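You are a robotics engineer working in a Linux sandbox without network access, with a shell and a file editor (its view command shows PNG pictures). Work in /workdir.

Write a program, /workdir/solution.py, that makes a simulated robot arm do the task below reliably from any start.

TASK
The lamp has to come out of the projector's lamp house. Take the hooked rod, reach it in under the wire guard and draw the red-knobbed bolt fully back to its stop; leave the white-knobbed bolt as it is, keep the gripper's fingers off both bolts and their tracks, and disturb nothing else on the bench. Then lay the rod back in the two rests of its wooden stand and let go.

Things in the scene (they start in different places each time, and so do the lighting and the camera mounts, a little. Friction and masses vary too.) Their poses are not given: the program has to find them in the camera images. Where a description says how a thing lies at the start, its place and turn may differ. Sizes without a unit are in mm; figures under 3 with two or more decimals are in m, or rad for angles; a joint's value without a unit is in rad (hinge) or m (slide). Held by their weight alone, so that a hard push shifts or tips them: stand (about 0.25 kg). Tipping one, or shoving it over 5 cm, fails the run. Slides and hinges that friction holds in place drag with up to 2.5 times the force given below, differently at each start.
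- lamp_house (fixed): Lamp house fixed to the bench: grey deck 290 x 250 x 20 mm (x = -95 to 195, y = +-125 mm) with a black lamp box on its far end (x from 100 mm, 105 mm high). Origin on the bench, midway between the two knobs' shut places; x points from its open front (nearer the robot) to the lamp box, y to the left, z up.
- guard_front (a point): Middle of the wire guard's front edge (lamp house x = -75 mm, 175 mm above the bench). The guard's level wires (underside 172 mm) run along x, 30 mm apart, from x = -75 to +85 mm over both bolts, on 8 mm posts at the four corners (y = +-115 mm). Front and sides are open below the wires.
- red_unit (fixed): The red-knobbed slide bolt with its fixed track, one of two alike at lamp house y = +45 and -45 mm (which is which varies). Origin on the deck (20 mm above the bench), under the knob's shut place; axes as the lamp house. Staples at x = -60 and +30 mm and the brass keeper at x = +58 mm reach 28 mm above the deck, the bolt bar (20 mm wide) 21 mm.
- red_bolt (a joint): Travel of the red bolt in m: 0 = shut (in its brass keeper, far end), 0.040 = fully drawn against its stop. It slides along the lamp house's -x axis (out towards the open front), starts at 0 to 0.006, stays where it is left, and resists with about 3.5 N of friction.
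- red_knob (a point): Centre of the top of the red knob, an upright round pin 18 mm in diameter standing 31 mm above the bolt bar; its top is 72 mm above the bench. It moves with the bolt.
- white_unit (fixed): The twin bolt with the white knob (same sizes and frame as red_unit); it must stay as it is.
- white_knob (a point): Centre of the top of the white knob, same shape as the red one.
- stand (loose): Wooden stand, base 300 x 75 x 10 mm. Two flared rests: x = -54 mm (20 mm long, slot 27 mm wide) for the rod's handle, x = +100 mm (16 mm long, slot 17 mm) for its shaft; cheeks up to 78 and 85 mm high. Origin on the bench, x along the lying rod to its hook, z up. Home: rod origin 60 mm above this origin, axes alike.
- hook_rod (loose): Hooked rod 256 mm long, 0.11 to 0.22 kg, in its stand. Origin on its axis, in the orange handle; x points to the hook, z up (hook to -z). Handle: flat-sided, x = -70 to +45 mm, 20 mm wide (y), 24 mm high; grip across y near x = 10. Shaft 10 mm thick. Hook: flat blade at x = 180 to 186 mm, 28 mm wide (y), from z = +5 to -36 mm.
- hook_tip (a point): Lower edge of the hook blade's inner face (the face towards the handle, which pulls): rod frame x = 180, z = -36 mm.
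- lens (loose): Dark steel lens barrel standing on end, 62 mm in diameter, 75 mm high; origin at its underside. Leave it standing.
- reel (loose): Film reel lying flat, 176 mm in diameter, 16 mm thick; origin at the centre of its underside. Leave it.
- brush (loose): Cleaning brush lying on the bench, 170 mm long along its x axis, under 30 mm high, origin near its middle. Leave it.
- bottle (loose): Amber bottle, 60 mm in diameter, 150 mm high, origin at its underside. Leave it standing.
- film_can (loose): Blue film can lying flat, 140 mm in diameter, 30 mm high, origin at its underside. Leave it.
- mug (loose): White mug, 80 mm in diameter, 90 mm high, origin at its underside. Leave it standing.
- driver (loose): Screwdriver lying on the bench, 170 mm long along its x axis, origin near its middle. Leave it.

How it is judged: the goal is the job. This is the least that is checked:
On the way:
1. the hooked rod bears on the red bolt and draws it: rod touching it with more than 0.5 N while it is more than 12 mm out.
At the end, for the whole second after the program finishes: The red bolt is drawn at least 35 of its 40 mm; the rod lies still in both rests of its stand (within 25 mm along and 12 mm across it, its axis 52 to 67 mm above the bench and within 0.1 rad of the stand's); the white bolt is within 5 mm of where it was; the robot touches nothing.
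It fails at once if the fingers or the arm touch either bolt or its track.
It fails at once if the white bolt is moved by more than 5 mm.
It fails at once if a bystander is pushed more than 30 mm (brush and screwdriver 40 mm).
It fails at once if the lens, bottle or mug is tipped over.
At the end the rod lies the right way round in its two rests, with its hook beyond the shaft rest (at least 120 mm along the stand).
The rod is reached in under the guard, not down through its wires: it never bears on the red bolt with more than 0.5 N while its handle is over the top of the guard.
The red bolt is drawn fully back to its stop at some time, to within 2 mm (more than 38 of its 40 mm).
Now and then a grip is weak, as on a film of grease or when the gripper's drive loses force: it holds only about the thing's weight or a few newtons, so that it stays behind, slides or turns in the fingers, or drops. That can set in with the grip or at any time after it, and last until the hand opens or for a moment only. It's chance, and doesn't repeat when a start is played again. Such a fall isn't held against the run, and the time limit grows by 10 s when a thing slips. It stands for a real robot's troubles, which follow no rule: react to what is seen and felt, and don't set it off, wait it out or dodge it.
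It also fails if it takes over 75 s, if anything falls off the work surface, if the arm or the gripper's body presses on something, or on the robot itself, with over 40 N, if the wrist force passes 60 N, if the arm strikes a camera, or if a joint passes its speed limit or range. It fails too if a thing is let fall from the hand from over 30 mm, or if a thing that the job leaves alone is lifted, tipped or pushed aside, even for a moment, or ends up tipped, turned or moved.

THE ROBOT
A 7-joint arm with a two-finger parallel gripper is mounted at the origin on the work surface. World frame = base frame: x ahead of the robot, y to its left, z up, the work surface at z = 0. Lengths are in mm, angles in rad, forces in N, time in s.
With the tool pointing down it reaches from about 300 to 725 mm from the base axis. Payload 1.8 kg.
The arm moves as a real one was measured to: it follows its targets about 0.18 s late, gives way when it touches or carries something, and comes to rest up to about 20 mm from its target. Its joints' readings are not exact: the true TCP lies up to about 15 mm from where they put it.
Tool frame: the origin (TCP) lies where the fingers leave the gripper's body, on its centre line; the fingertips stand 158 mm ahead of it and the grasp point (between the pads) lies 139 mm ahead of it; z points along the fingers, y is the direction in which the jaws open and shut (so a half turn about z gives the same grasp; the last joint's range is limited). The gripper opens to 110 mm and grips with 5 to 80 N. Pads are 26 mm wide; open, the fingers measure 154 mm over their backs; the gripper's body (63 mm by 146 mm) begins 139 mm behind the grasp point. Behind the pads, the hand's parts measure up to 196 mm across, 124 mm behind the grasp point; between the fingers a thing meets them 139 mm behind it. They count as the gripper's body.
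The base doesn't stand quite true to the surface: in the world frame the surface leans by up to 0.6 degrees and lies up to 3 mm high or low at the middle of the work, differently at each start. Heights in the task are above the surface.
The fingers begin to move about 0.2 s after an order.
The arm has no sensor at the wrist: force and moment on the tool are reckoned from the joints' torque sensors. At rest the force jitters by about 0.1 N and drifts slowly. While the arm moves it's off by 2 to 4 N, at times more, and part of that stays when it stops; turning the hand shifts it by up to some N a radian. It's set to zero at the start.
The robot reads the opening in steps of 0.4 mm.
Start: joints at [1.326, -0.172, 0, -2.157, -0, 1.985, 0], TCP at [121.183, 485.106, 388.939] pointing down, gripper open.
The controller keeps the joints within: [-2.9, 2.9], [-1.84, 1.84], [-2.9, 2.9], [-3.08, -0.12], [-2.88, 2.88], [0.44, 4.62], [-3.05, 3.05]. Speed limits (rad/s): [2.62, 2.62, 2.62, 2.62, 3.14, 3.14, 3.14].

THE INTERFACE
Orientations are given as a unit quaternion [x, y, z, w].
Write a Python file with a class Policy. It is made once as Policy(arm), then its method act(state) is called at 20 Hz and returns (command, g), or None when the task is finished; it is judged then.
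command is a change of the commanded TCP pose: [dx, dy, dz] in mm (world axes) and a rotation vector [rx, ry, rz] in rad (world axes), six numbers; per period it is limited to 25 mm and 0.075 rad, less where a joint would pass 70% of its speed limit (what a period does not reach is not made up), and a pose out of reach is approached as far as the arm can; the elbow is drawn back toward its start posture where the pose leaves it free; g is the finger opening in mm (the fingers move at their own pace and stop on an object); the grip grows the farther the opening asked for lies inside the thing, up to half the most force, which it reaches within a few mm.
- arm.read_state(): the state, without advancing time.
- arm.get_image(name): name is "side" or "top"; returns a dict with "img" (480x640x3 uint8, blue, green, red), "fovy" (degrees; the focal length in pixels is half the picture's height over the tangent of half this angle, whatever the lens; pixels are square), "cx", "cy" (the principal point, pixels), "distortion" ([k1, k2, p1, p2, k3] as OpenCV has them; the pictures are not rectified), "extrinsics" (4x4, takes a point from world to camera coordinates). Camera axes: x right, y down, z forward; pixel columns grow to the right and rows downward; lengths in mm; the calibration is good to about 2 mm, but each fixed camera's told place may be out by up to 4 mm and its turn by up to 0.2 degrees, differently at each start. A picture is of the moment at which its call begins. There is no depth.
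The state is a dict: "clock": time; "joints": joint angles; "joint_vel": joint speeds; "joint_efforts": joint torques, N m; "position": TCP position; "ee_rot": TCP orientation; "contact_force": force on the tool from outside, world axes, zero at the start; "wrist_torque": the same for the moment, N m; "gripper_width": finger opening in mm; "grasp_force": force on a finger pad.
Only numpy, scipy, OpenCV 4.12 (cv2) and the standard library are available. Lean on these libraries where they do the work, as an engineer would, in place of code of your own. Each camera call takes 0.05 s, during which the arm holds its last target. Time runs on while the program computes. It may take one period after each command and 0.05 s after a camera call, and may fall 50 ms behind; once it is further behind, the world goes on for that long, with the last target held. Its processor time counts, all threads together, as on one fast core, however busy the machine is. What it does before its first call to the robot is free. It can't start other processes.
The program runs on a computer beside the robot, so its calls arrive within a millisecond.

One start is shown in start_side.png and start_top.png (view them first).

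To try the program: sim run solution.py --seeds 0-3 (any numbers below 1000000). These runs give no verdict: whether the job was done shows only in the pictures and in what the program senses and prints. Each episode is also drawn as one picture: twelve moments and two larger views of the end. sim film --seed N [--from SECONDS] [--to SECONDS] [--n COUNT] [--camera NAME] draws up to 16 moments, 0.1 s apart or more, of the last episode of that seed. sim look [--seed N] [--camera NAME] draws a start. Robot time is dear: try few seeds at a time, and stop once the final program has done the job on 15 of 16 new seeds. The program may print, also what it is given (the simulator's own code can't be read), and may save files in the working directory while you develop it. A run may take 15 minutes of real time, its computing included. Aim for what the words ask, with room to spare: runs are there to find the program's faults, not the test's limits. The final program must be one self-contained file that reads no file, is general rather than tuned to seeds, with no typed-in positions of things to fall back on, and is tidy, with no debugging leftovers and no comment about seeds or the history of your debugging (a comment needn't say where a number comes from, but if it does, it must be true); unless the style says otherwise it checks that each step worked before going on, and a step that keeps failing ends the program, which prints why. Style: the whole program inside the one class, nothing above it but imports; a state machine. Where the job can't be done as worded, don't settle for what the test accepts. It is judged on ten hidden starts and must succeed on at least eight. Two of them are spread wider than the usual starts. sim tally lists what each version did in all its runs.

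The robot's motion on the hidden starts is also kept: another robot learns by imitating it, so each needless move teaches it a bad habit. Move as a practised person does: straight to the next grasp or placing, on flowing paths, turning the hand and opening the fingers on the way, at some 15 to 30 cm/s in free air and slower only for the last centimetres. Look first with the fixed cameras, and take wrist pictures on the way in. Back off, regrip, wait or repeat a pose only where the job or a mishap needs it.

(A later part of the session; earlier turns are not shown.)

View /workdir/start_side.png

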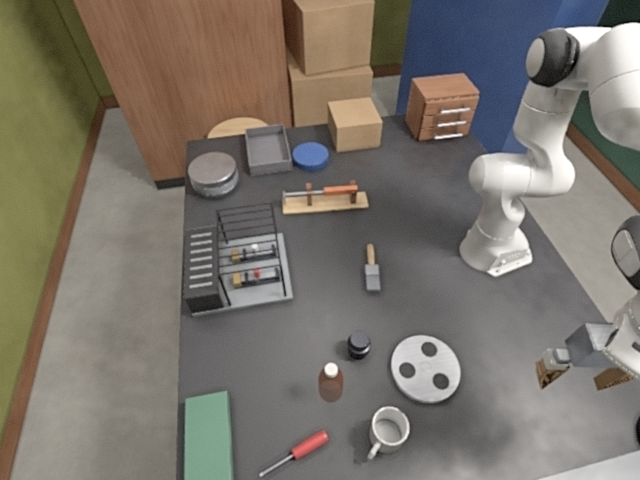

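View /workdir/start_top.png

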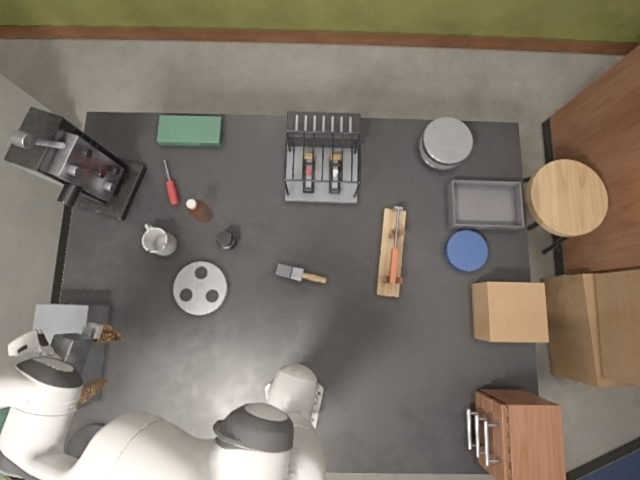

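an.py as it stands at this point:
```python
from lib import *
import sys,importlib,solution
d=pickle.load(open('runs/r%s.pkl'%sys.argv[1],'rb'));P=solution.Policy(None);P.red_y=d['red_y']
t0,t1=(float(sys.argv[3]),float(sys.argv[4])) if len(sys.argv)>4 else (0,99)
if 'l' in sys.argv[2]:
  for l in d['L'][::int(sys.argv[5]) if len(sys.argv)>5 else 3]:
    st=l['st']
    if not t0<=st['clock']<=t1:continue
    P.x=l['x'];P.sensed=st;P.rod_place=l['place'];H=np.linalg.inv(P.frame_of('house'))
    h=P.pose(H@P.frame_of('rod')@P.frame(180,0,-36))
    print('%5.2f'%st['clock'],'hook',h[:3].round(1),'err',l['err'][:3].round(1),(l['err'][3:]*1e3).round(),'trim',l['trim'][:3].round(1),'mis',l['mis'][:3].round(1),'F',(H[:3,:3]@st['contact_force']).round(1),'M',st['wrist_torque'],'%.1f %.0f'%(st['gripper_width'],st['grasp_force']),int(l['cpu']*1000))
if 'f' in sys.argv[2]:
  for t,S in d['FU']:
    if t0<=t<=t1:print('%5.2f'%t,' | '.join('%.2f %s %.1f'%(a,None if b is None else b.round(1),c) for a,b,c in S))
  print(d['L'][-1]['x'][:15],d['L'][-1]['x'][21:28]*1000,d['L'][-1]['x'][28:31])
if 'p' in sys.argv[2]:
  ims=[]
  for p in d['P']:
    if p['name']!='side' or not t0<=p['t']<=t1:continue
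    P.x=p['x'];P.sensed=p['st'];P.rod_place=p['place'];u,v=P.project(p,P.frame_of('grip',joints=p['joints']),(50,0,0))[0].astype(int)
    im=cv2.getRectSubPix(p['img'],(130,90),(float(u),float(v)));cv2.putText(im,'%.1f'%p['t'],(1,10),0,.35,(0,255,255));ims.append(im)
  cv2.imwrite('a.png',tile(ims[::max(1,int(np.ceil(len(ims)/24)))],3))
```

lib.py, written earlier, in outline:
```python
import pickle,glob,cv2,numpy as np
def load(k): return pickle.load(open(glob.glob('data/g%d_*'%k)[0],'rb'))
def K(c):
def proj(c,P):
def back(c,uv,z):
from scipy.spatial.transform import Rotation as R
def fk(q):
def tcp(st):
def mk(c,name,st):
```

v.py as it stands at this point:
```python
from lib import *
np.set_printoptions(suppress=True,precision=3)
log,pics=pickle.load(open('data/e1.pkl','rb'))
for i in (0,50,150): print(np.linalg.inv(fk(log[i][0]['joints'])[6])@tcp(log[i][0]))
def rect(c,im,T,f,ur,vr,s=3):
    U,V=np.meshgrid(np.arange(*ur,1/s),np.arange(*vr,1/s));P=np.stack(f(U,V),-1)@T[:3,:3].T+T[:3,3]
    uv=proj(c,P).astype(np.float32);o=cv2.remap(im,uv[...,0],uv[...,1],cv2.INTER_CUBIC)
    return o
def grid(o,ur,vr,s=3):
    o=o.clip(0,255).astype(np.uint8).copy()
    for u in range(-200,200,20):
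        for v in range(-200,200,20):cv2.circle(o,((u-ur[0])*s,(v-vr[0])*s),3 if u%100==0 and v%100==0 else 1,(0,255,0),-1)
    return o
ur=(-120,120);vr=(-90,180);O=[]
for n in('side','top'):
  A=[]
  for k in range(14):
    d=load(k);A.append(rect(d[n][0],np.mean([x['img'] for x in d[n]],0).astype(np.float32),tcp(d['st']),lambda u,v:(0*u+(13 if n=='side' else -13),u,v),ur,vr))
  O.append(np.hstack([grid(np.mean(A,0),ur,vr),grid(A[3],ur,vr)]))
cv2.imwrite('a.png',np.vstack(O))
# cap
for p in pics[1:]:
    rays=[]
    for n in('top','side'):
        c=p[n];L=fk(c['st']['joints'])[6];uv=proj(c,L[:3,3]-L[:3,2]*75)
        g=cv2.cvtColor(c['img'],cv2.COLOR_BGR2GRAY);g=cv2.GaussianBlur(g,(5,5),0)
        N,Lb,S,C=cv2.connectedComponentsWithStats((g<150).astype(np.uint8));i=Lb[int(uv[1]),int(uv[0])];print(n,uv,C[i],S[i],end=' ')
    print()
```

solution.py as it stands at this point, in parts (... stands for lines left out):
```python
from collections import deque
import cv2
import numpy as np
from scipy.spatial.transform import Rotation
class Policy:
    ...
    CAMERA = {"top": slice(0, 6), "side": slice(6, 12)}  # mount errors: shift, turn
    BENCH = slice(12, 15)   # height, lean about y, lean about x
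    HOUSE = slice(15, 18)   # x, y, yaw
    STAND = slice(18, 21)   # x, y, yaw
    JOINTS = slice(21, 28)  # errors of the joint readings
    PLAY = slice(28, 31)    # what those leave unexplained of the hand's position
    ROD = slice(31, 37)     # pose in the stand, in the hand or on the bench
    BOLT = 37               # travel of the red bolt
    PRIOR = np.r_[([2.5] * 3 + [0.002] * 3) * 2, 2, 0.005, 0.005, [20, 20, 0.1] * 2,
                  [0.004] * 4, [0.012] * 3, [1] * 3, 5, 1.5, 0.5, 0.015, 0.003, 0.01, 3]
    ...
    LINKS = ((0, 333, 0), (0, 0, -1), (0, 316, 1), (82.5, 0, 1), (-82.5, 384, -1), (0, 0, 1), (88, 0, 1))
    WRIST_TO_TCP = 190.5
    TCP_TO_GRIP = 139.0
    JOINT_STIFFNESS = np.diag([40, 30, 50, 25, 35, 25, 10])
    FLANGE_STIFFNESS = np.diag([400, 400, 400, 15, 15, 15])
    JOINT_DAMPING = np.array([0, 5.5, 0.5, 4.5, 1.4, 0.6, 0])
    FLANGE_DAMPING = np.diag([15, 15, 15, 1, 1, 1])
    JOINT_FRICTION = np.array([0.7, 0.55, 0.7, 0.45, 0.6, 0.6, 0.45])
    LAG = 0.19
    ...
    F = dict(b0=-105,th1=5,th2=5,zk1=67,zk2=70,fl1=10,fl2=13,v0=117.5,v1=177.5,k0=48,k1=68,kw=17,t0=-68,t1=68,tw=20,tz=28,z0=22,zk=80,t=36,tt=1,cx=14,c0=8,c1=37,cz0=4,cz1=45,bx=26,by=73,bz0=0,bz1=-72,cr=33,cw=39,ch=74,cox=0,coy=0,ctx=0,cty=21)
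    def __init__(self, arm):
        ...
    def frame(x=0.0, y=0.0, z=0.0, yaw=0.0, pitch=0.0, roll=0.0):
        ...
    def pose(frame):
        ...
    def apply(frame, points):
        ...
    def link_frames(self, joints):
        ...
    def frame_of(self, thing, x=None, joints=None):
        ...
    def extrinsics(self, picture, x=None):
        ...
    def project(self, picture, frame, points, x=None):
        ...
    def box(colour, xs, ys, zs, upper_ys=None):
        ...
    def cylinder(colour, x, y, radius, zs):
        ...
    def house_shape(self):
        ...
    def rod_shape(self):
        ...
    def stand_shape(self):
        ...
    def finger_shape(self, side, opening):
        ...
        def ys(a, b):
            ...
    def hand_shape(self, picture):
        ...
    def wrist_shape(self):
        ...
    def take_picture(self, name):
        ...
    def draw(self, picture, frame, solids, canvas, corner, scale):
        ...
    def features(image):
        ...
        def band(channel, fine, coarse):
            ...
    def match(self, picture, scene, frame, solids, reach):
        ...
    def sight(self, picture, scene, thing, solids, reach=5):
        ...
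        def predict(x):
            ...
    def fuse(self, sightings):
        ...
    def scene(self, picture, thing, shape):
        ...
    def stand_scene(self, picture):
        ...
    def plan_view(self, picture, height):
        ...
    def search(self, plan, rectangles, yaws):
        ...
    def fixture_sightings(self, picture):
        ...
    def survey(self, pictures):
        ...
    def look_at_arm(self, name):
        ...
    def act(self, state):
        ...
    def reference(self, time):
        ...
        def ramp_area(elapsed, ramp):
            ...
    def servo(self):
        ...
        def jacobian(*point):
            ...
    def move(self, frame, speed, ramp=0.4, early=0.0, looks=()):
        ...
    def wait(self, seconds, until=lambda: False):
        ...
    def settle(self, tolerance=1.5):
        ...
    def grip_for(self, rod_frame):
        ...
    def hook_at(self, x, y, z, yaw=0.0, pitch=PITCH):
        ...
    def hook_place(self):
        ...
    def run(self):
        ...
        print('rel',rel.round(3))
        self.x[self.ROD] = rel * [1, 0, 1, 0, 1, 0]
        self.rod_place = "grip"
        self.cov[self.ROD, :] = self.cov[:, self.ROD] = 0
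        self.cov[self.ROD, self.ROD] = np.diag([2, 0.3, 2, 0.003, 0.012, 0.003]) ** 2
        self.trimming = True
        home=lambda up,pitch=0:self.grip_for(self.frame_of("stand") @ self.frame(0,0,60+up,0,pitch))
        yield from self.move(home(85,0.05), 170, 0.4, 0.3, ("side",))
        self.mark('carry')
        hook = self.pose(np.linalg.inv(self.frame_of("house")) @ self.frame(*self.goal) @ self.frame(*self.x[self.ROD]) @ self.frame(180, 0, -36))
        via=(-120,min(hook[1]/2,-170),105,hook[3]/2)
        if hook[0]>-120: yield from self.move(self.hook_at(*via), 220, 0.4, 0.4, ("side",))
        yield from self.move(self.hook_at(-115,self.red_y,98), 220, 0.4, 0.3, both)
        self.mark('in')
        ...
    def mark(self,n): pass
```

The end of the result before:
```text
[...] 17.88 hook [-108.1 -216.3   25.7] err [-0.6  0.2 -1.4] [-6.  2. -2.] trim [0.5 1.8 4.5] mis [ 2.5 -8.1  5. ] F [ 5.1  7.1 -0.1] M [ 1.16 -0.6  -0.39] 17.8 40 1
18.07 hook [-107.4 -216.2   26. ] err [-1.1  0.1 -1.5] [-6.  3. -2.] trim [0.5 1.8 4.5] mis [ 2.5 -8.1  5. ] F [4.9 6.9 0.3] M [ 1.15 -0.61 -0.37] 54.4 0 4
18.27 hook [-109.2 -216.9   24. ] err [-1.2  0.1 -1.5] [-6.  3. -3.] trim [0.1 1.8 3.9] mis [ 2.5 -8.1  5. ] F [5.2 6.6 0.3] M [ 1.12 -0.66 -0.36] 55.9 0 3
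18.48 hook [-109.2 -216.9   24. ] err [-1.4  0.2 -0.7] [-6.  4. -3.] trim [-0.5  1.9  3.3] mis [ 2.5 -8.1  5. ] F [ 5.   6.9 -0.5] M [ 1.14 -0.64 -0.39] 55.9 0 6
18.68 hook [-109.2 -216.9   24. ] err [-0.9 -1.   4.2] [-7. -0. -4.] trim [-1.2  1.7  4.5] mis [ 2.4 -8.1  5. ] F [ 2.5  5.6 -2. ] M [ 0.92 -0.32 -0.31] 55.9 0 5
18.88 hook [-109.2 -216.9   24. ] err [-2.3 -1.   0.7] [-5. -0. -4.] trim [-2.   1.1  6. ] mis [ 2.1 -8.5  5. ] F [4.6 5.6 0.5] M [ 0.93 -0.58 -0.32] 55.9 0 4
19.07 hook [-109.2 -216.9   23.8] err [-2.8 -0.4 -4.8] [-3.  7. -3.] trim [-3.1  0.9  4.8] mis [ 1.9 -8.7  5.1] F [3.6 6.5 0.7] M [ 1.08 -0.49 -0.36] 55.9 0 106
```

```bash
cd /workdir; python3 an.py 3 lp 6.5 13 3 | cut -c1-190; python3 - <<'E'
import pickle,numpy as np
d=pickle.load(open('/workdir/runs/r3.pkl','rb'))
for l in d['L'][120:220:8]:print(round(l['st']['clock'],1),l['st']['joints'].round(2),l['st']['position'].round(),l['cmd'].round(2))
E
```

View /workdir/a.png

```text
 6.63 hook [ -82.3 -303.4   23.8] err [-0.9 -0.6  0.7] [ 2.  5. -7.] trim [-0.7  0.7  3.3] mis [ 2.5 -9.6  3.5] F [-0.3 -5.1  3.5] M [-0.74  0.1   0.91] 17.4 40 1
 6.78 hook [ -81.  -303.7   27.2] err [-1.2 -0.5  0.7] [ 2.  6. -8.] trim [-1.   0.6  3.4] mis [ 2.3 -9.5  3.5] F [-0.1 -4.9  3.4] M [-0.76  0.05  0.88] 17.4 40 155
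 6.98 hook [ -80.9 -303.6   27.5] err [-1.7 -0.2  0.6] [-0.  8. -7.] trim [-1.6  0.5  3.7] mis [ 1.8 -9.3  3.4] F [ 1.1 -5.5 -1.4] M [-0.71 -0.35  0.91] 17.4 40 1
 7.18 hook [ -82.8 -301.6   31.7] err [ 0.2 -1.1  6.3] [-5. -1.  1.] trim [-1.7  0.3  5.2] mis [ 1.3 -9.2  3.4] F [ 0.2 -6.8 -2. ] M [-1.06 -0.19  1.07] 17.4 40 2
 7.38 hook [ -82.5 -300.4   60.2] err [-0.3 -2.   6. ] [-5. -7. -3.] trim [-1.6 -0.5  8.1] mis [ 0.9 -9.3  3.3] F [ 0.8 -6.9 -1.4] M [-0.92 -0.33  1.15] 17.4 40 4
 7.58 hook [ -80.4 -303.5   99.3] err [-2.9  0.  -2.5] [-4.  8. -1.] trim [-2.5 -0.7  8.3] mis [ 0.4 -9.3  3.2] F [ 0.8 -6.1 -0.6] M [-0.73 -0.47  0.86] 17.8 40 5
 7.78 hook [ -85.8 -289.8  112.1] err [-0.2 -1.5 -6.7] [-8.  7. -1.] trim [-3.1 -1.1  6.2] mis [ 0.  -9.4  3. ] F [ 0.2 -6.2 -1.3] M [-0.77 -0.38  0.9 ] 17.8 40 0
 7.93 hook [ -94.7 -262.2  107.7] err [-0.7  0.4 -3.1] [-1. -0. -3.] trim [-3.4 -1.1  4.3] mis [ 0.1 -9.4  2.9] F [ 1.2 -6.8  0.1] M [-1.13 -0.31  1.  ] 17.8 40 2
 8.13 hook [-109.3 -208.3  103.1] err [-0.1 -2.4  1.3] [ 7. -5. -8.] trim [-3.4 -1.7  4.5] mis [ 0.4 -9.2  2.7] F [-1.3 -6.2 -2.2] M [-0.83 -0.28  0.83] 17.8 40 1
 8.33 hook [-119.8 -161.7  106.2] err [ 1.2 -3.  -1.1] [ 9. -2. -5.] trim [-3.2 -2.8  4.6] mis [ 0.8 -9.   2.5] F [-0.4 -3.3 -1.1] M [-0.43 -0.22  0.58] 17.8 40 2
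 8.48 hook [-123.8 -131.2  107.1] err [ 3.6  2.5 -3. ] [ 2. -1.  4.] trim [-2.1 -2.5  3.5] mis [ 1.4 -8.7  2.4] F [-0.5 -6.6 -0.7] M [-0.94 -0.32  0.85] 17.8 40 136
 8.68 hook [-121.4  -80.2  104. ] err [ 2.7  2.3 -1.6] [2. 1. 4.] trim [-0.9 -1.6  2.8] mis [ 2.2 -8.2  2.3] F [ 0.4 -5.  -1.4] M [-0.56 -0.44  0.68] 17.8 40 2
 8.88 hook [-118.3  -25.7  100.6] err [ 1.5 -1.2 -0.3] [ 0. -1.  2.] trim [-0.2 -1.9  2.5] mis [ 3.  -8.   2.1] F [ 0.8 -6.  -1.1] M [-0.8  -0.49  0.9 ] 17.8 40 4
 9.08 hook [-117.2   19.1   99.6] err [ 0.7  2.  -0.3] [ 0. -2.  5.] trim [ 0.2 -1.6  2.4] mis [ 3.9 -6.9  2.2] F [ 0.8 -5.  -1.8] M [-0.51 -0.49  0.92] 17.8 40 2
 9.28 hook [-110.8   42.8   98.4] err [ 1.   1.  -0.5] [ 0. -3.  6.] trim [ 0.3 -0.7  2.2] mis [ 4.6 -6.4  2.2] F [ 1.  -5.4 -1.4] M [-0.6  -0.51  0.98] 17.8 40 1
 9.43 hook [-97.5  45.   96.8] err [ 5.1  0.8 -0.4] [-2. -4.  4.] trim [ 2.  -0.5  2.1] mis [ 5.1 -6.1  2.3] F [-0.2 -6.  -1.7] M [-0.71 -0.39  0.89] 17.8 40 227
 9.63 hook [-66.6  43.   95.7] err [ 2.   2.2 -0.1] [ 0. -2. -1.] trim [3.1 0.3 1.9] mis [ 5.3 -6.   2.6] F [ 0.4 -5.1 -1.7] M [-0.57 -0.42  0.74] 17.8 40 1
 9.83 hook [-44.8  44.8  88.2] err [7.3 1.6 1.9] [  5. -26. -12.] trim [4.1 0.8 2.3] mis [ 5.5 -6.1  2.7] F [-15.4  -4.6  10.1] M [-1.96  4.75  0.57] 17.8 40 1
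10.03 hook [-44.8  41.5  84.2] err [31.1 11.2 -2.3] [  1. -71.  -4.] trim [12.6  3.5  2.5] mis [ 5.7 -6.2  2.6] F [-24.3  -0.3  17.4] M [-1.47  8.17  0.51] 17.8 40 2
10.18 hook [-42.1  41.1  85.7] err [45.5 15.6 -7.8] [ -3. -90.   6.] trim [25.   9.1  0.1] mis [ 5.8 -6.3  2.6] F [-33.4  -1.9  26.3] M [-2.8  11.64  0.61] 17.8 40 2
10.38 hook [-40.5  42.1  86.8] err [ 53.   15.4 -11.8] [   1. -108.   13.] trim [25.  15.3 -4.1] mis [ 6.  -6.2  2.5] F [-35.3  -4.3  26.5] M [-3.38 11.95  0.52] 17.8 40 3
10.58 hook [-45.5  44.3  79. ] err [ 57.4  13.3 -11.9] [   6. -129.   12.] trim [25.  20.8 -8.7] mis [ 6.3 -6.1  2.5] F [-36.   -4.6  29.9] M [-3.99 12.09  0.47] 17.4 40 2
10.73 hook [-55.4  47.9  62.3] err [ 65.4  11.5 -10.9] [   9. -160.    5.] trim [ 25.   25.  -13.3] mis [ 6.4 -6.   2.3] F [-30.9  -4.2  25.3] M [-3.62 10.09  0.27] 17.4 40 181
10.93 hook [-71.   55.6  25.2] err [78.7  7.   4.6] [  11. -204.   -8.] trim [ 25.   25.  -13.3] mis [ 6.5 -5.8  2.1] F [-31.8  -6.5  13. ] M [-3.46  9.06  0.49] 17.8 40 4
11.08 hook [-76.9  59.    3.7] err [83.8  5.  19.2] [  11. -221.  -14.] trim [25.  25.  -7.6] mis [ 6.6 -5.6  1.8] F [-30.7  -7.7   8.3] M [-3.53  8.52  0.87] 17.8 40 2
11.23 hook [-77.7  59.3  -0.2] err [84.3  5.1 22.3] [  10. -225.  -15.] trim [25.  25.   1.1] mis [ 6.7 -5.4  1.7] F [-32.4  -6.6  10.7] M [-3.63  9.49  0.85] 17.8 40 3
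11.38 hook [-76.2  57.9   4.1] err [82.9  6.6 18.8] [   6. -220.   -9.] trim [25. 25.  9.] mis [ 6.7 -5.4  1.6] F [-34.9  -6.1   8.3] M [-3.53  9.98  0.62] 17.8 40 1
11.53 hook [-74.1  57.6  11.2] err [81.3  6.8 12.7] [   3. -212.   -3.] trim [25.  25.  14.8] mis [ 6.7 -5.3  1.7] F [-33.   -6.4   7.5] M [-3.56  9.83  0.67] 17.8 40 2
11.68 hook [-71.7  57.9  18.7] err [79.5  6.2  6.2] [   2. -206.    1.] trim [25. 25. 18.] mis [ 6.7 -5.3  1.7] F [-32.7  -7.4   6.9] M [-3.76  9.84  0.64] 17.8 40 3
11.83 hook [-70.1  58.   22.9] err [78.3  5.9  2.5] [   1. -203.    3.] trim [25.  25.  19.4] mis [ 6.7 -5.3  1.8] F [-32.   -6.3   6.7] M [-3.6   9.83  0.51] 17.8 40 2
11.98 hook [-70.6  58.4  23.6] err [  3.3 -13.3   1.7] [   2. -203.    2.] trim [25.  23.3 20.1] mis [ 6.8 -5.5  1.9] F [-32.6  -6.1   6.3] M [-3.57  9.89  0.39] 17.8 40 155
12.18 hook [-71.   58.   23.7] err [  3.8 -13.1   2. ] [   3. -200.    1.] trim [25.  18.1 20.8] mis [ 6.8 -5.6  2. ] F [-26.8  -5.9   5. ] M [-3.06  8.37  0.46] 17.8 40 4
12.33 hook [-69.6  51.6  26.5] err [ 6.1 -7.3  9.5] [   6. -133.    8.] trim [25.  14.2 23.3] mis [ 6.7 -5.6  2.1] F [-13.3  -5.   -0.3] M [-1.76  3.94  0.68] 17.4 40 0
12.48 hook [-65.5  45.9  43.8] err [ 5.6 -0.4  5.9] [ -3. -46.  19.] trim [25.  13.3 25. ] mis [ 6.6 -5.3  2.5] F [-9.8 -4.5 -1.7] M [-1.28  2.83  0.62] 17.4 40 3
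12.63 hook [-60.6  44.5  60.9] err [ 2.2  0.5 -5.8] [ -4. -14.  25.] trim [25.  13.5 23.9] mis [ 6.5 -5.1  2.8] F [-12.2  -5.7  -0.7] M [-1.57  4.12  0.72] 17.4 40 2
12.78 hook [-60.8  46.7  60.6] err [ 6.6 -0.9 -5.6] [  0. -16.  17.] trim [25.  13.3 21.4] mis [ 6.4 -5.   3. ] F [-13.7  -6.4  -0.1] M [-2.1   4.61  0.79] 17.4 40 4
12.93 hook [-62.2  47.6  55.3] err [16.   0.2 -2.5] [  6. -30.   5.] trim [25.  13.2 20. ] mis [ 6.4 -5.1  3. ] F [-18.4  -4.6   3.3] M [-2.35  6.06  0.61] 17.4 40 2
7.2 [-0.36  0.06 -0.28 -2.4   0.01  2.46 -0.54] [ 398. -300.  209.] [ 0.68 -0.47  9.69  0.    0.   -0.  ]
7.7 [-0.39 -0.06 -0.24 -2.3  -0.05  2.22 -0.49] [ 402. -300.  290.] [-1.303e+01  1.774e+01  1.380e+00  0.000e+00  1.000e-02  4.000e-02]
8.2 [-0.4  -0.27 -0.15 -2.5  -0.11  2.16 -0.49] [ 358. -228.  293.] [-2.86  8.95 -0.27 -0.   -0.    0.01]
8.7 [-0.34 -0.52 -0.03 -2.72 -0.08  2.13 -0.45] [ 324. -133.  294.] [-2.080e+00  1.061e+01 -6.400e-01  0.000e+00 -0.000e+00  1.000e-02]
9.2 [-0.19 -0.67  0.1  -2.83  0.02  2.1  -0.35] [306. -34. 289.] [ 1.484e+01  3.570e+00 -1.460e+00  0.000e+00  1.000e-02 -0.000e+00]
9.7 [-0.16 -0.47  0.13 -2.7   0.03  2.16 -0.3 ] [359. -14. 286.] [13.43  3.23 -0.69 -0.   -0.    0.  ]
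10.2 [-0.15 -0.32  0.15 -2.54 -0.01  2.07 -0.24] [392.  -7. 288.] [ 1.43  1.85 -1.3   0.   -0.01 -0.  ]
10.7 [-0.13 -0.27  0.15 -2.52 -0.03  2.04 -0.2 ] [392.   1. 277.] [ 0.2   1.24 -4.95  0.   -0.    0.  ]
11.1 [-0.11 -0.15  0.15 -2.56 -0.03  2.12 -0.16] [380.   8. 217.] [-0.06  0.3   3.28 -0.   -0.    0.  ]
11.5 [-0.09 -0.17  0.13 -2.56 -0.05  2.11 -0.16] [381.   8. 226.] [-0.02 -0.    1.23 -0.    0.    0.  ]
11.9 [-0.07 -0.2   0.12 -2.55 -0.05  2.09 -0.16] [383.  10. 238.] [-0.01 -0.04  0.19  0.    0.    0.  ]
12.4 [-0.06 -0.29  0.07 -2.68 -0.05  2.23 -0.19] [366.  -1. 232.] [ 1.5   0.09  1.91  0.    0.01 -0.  ]
12.8 [-0.05 -0.4   0.05 -2.74 -0.04  2.26 -0.22] [358.  -6. 251.] [ 3.33  0.64 -0.53  0.   -0.   -0.  ]
```

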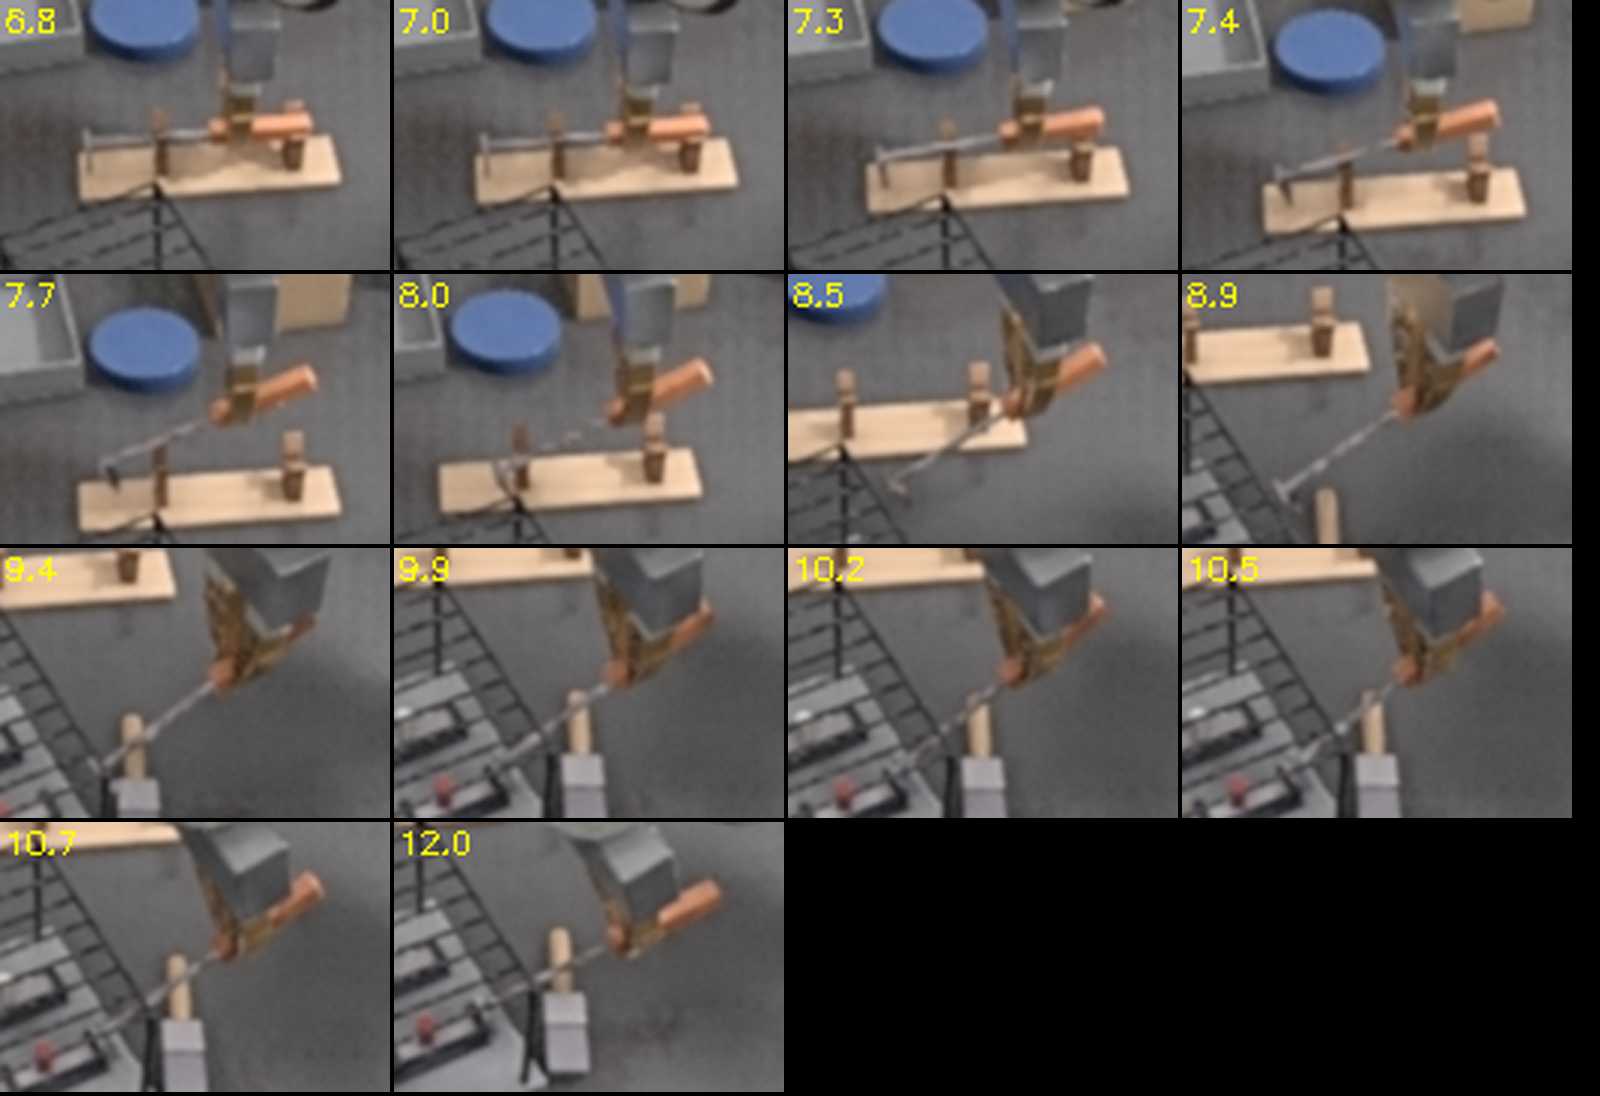

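```bash
cd /workdir; python3 an.py 3 p 13 30; cp a.png b.png; python3 - <<'E'
s=open('solution.py').read()
a=s.index("        yield from self.move(home(85,0.05), 170");b=s.index("    def mark")
s=s[:a]+'''        def avg():
            A=[]
            for _ in range(20):
                A.append(np.r_[self.sensed["contact_force"],self.sensed["wrist_torque"]]);yield
            return np.mean(A,0)
        yield from self.move(home(9), 50)
        yield from self.settle()
        self.trimming=False
        yield from self.wait(0.8)
        a=yield from avg()
        for w in (15,17,18,18.5,19,19.4,19.7,20,22):
            self.opening=w
            yield from self.wait(0.45)
            print(w,self.sensed["gripper_width"],self.sensed["grasp_force"],self.sensed["contact_force"],self.sensed["wrist_torque"])
            self.take_picture("side")
        self.opening=40
        yield from self.wait(0.8)
        b=yield from avg()
        d=a-b;Rm=self.frame_of("grip")[:3,:3].T;print(Rm@d[:3],1000*Rm@d[3:])

'''+s[b:]
open('exp2.py','w').write(s+open('devtail.py').read())
E
sim run exp2.py --seeds 7; python3 an.py 4 p 6 30
```

View /workdir/b.png

```text
seed 7: ran (16.66 s, 0.41 s of it while the program computed)
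  peaks (forces smoothed over 0.04 s; joint_speed as a share of its limit): {'wrist_N': 1.93, 'joint_speed': 0.22}
  printed:
    0.56 reach rod [ 5.4  0.  59.8] [0.04 0.01 0.  ] F [0.05 0.26 0.1 ] w 110.4 0.0
    3.71 down rod [ 5.61  0.16 59.74] [0.03 0.02 0.  ] F [-1.81 -4.95 -1.38] w 55.9 0.0
    5.81 close rod [ 5.71  0.2  59.71] [0.02 0.02 0.  ] F [-0.53 -3.47  0.79] w 55.9 0.0
    6.71 closed rod [ 5.7   0.18 59.72] [0.03 0.02 0.  ] F [-0.58 -3.37  0.76] w 17.8 40.0
    rel [-10.42  -0.2   -3.46  -0.     0.    -0.  ]
    15 17.766000000000002 39.981163251941325 [-1.04 -3.57 -0.92] [-0.29  0.12 -0.2 ]
    17 17.766000000000002 37.7385471429443 [-0.86 -3.49 -1.2 ] [-0.29  0.12 -0.22]
    18 18.522000000000002 20.582114160060883 [-0.99 -3.21 -1.06] [-0.26  0.12 -0.2 ]
    18.5 18.9 15.432736873626709 [-0.65 -3.17 -1.14] [-0.24  0.09 -0.21]
    19 19.278 10.295823365449905 [-0.08 -3.73 -1.24] [-0.32  0.02 -0.24]
    19.4 19.656 6.182444170117378 [ 0.09 -3.88 -1.27] [-0.35  0.04 -0.26]
    19.7 19.656 3.0958304554224014 [ 0.11 -3.86 -1.42] [-0.35  0.02 -0.24]
    20 20.034 0.45946757309138775 [ 0.08 -3.46 -0.61] [-0.3   0.   -0.24]
    22 21.924000000000003 0.0 [-0.14 -3.81  0.73] [-0.37  0.   -0.22]
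    [-0.23  0.02 -1.35] [-15.26  69.31   9.32]
    saved /workdir/runs/r4.pkl
seed 7 drawn, picture: /workdir/pics/film_20_7.png
1 run
```

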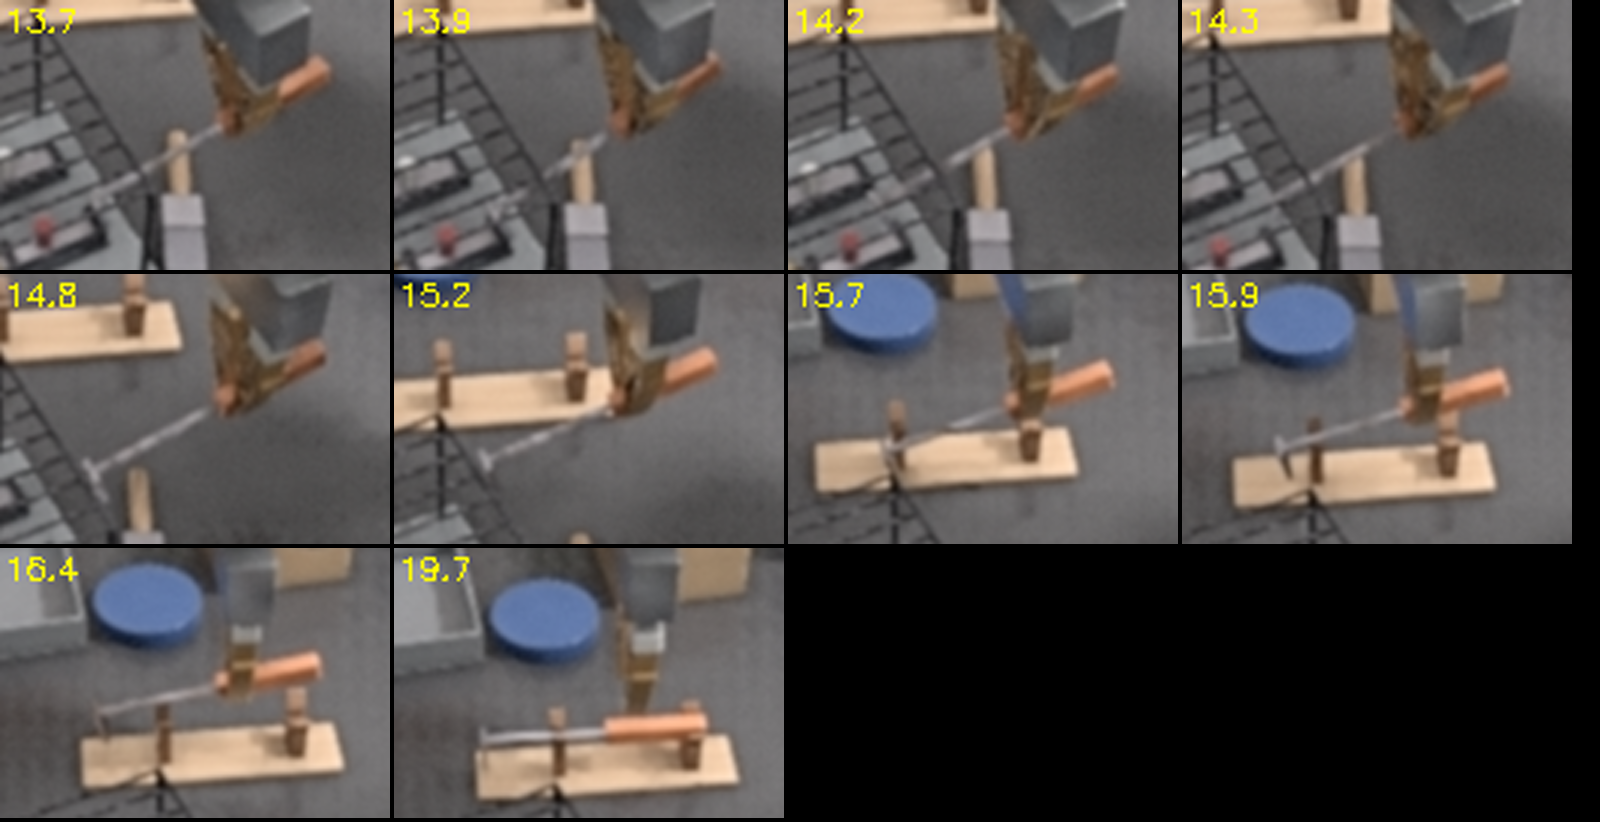

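```bash
cd /workdir; cat > v.py <<'E'
from lib import *
import solution
d=pickle.load(open('runs/r4.pkl','rb'));L=d['L']
for l in L[150::5]:
    s=l['st'];print(round(s['clock'],2),s['gripper_width'].__round__(1),s['joint_efforts'],s['contact_force'],s['wrist_torque'],s['position'])
E
python3 v.py
```

View /workdir/a.png

```text
8.61 17.8 [  0.7  -28.19   2.48  19.78   0.38   1.58  -0.01] [-0.44 -4.6  -0.66] [-0.47  0.08 -0.26] [ 345.19 -281.45  211.13]
8.86 17.8 [  0.62 -28.48   2.34  20.1    0.54   1.66   0.01] [-0.4  -4.37 -1.11] [-0.46  0.12 -0.26] [ 345.1  -281.56  211.2 ]
9.11 17.8 [  0.41 -28.67   2.11  20.44   0.63   1.81   0.03] [-0.56 -3.69 -1.36] [-0.39  0.14 -0.19] [ 345.02 -281.62  211.24]
9.36 17.8 [  0.61 -28.76   2.27  20.5    0.78   1.84   0.01] [-0.86 -4.05 -1.54] [-0.43  0.16 -0.23] [ 344.95 -281.69  211.28]
9.61 17.8 [  0.35 -28.65   2.    20.65   0.86   1.93   0.05] [-1.03 -3.23 -1.08] [-0.28  0.16 -0.19] [ 344.91 -281.7   211.29]
9.86 17.8 [  0.54 -28.53   2.15  20.44   0.96   1.86  -0.01] [-1.06 -3.6  -0.83] [-0.3   0.15 -0.21] [ 344.93 -281.57  211.27]
10.16 17.8 [  0.32 -28.58   1.97  20.53   1.02   1.87   0.01] [-0.92 -3.28 -1.  ] [-0.26  0.13 -0.19] [ 344.94 -281.47  211.26]
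10.46 17.8 [  0.3  -28.76   1.83  20.73   1.15   1.94   0.  ] [-1.02 -3.1  -1.22] [-0.23  0.14 -0.2 ] [ 344.83 -281.58  211.28]
10.71 18.5 [  0.3  -28.72   1.9   20.68   1.13   1.92   0.  ] [-0.92 -3.23 -1.21] [-0.24  0.13 -0.18] [ 344.77 -281.64  211.29]
11.01 18.5 [  0.18 -28.67   1.73  20.62   1.21   1.92   0.01] [-0.74 -2.94 -1.12] [-0.21  0.1  -0.18] [ 344.77 -281.62  211.3 ]
11.26 18.9 [  0.22 -28.63   1.78  20.54   1.26   1.88   0.  ] [-0.65 -3.17 -1.14] [-0.24  0.09 -0.21] [ 344.74 -281.67  211.32]
11.56 19.3 [  0.31 -28.6    1.86  20.32   1.25   1.73  -0.07] [-0.22 -3.59 -1.22] [-0.3   0.05 -0.25] [ 344.72 -281.7   211.33]
11.86 19.3 [  0.3  -28.6    1.82  20.24   1.23   1.74  -0.09] [-0.15 -3.65 -1.22] [-0.3   0.05 -0.26] [ 344.7  -281.72  211.35]
12.11 19.7 [  0.35 -28.59   1.83  20.22   1.23   1.68  -0.12] [ 0.03 -3.85 -1.41] [-0.34  0.03 -0.25] [ 344.69 -281.73  211.36]
12.41 19.7 [  0.36 -28.61   1.86  20.17   1.24   1.65  -0.17] [ 0.08 -3.94 -1.38] [-0.35  0.05 -0.26] [ 344.68 -281.75  211.37]
12.71 19.7 [  0.23 -28.56   1.67  20.1    1.23   1.67  -0.15] [ 0.2  -3.71 -1.23] [-0.34  0.   -0.26] [ 344.67 -281.77  211.38]
12.96 20.0 [  0.21 -28.52   1.68  20.19   1.24   1.7   -0.13] [ 0.09 -3.6  -0.83] [-0.32 -0.   -0.24] [ 344.68 -281.76  211.39]
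13.26 20.0 [  0.18 -28.47   1.68  20.14   1.21   1.68  -0.18] [-0.01 -3.55 -0.47] [-0.3   0.01 -0.24] [ 344.7  -281.74  211.39]
13.51 21.9 [  0.36 -27.9    1.79  19.72   1.25   1.54  -0.19] [-0.14 -3.81  0.73] [-0.37  0.   -0.22] [ 344.7  -282.    211.98]
13.81 30.6 [  0.33 -27.95   1.77  19.83   1.25   1.57  -0.19] [-0.19 -3.81  0.65] [-0.35 -0.01 -0.24] [ 344.76 -282.07  212.33]
14.06 40.1 [  0.34 -28.05   1.79  19.91   1.25   1.6   -0.17] [-0.13 -3.77  0.42] [-0.38  0.03 -0.23] [ 344.79 -282.04  212.33]
14.31 40.1 [  0.45 -28.01   1.9   19.9    1.24   1.59  -0.22] [-0.33 -3.95  0.48] [-0.37  0.03 -0.22] [ 344.78 -282.04  212.34]
14.56 40.1 [  0.53 -28.05   1.94  19.89   1.28   1.57  -0.21] [-0.35 -4.11  0.37] [-0.42  0.03 -0.23] [ 344.8  -282.03  212.34]
14.81 40.1 [  0.6  -28.11   2.    19.96   1.26   1.63  -0.23] [-0.45 -4.19  0.23] [-0.44  0.04 -0.26] [ 344.8  -282.02  212.34]
15.06 40.1 [  0.6  -28.13   2.01  19.94   1.27   1.59  -0.25] [-0.36 -4.28  0.15] [-0.44  0.05 -0.26] [ 344.8  -282.02  212.34]
15.31 40.1 [  0.61 -28.12   1.99  19.9    1.27   1.6   -0.26] [-0.29 -4.34  0.16] [-0.44  0.06 -0.26] [ 344.81 -282.01  212.35]
```

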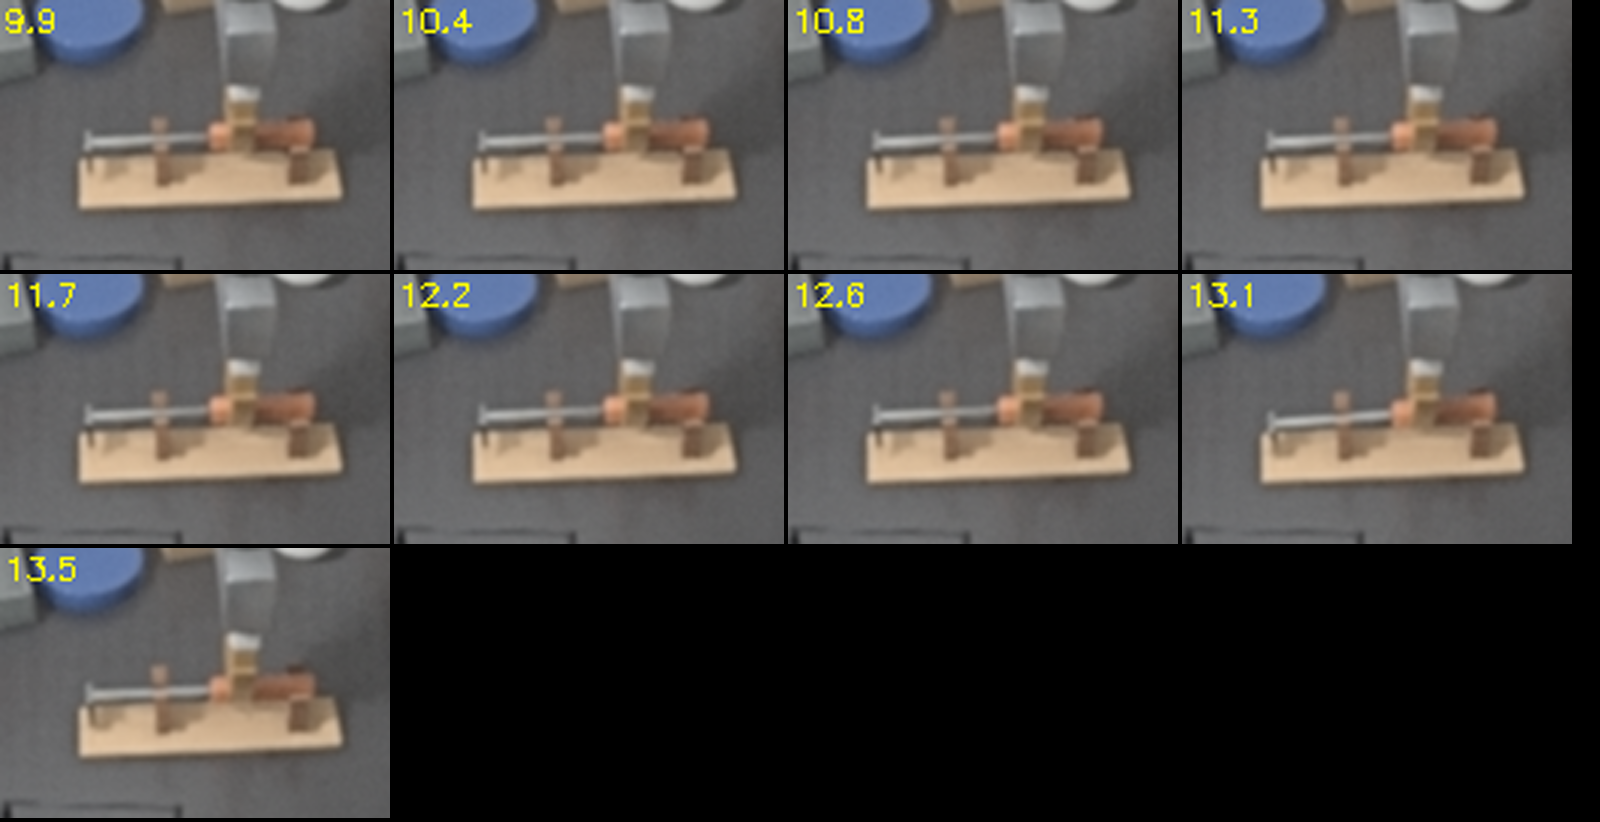

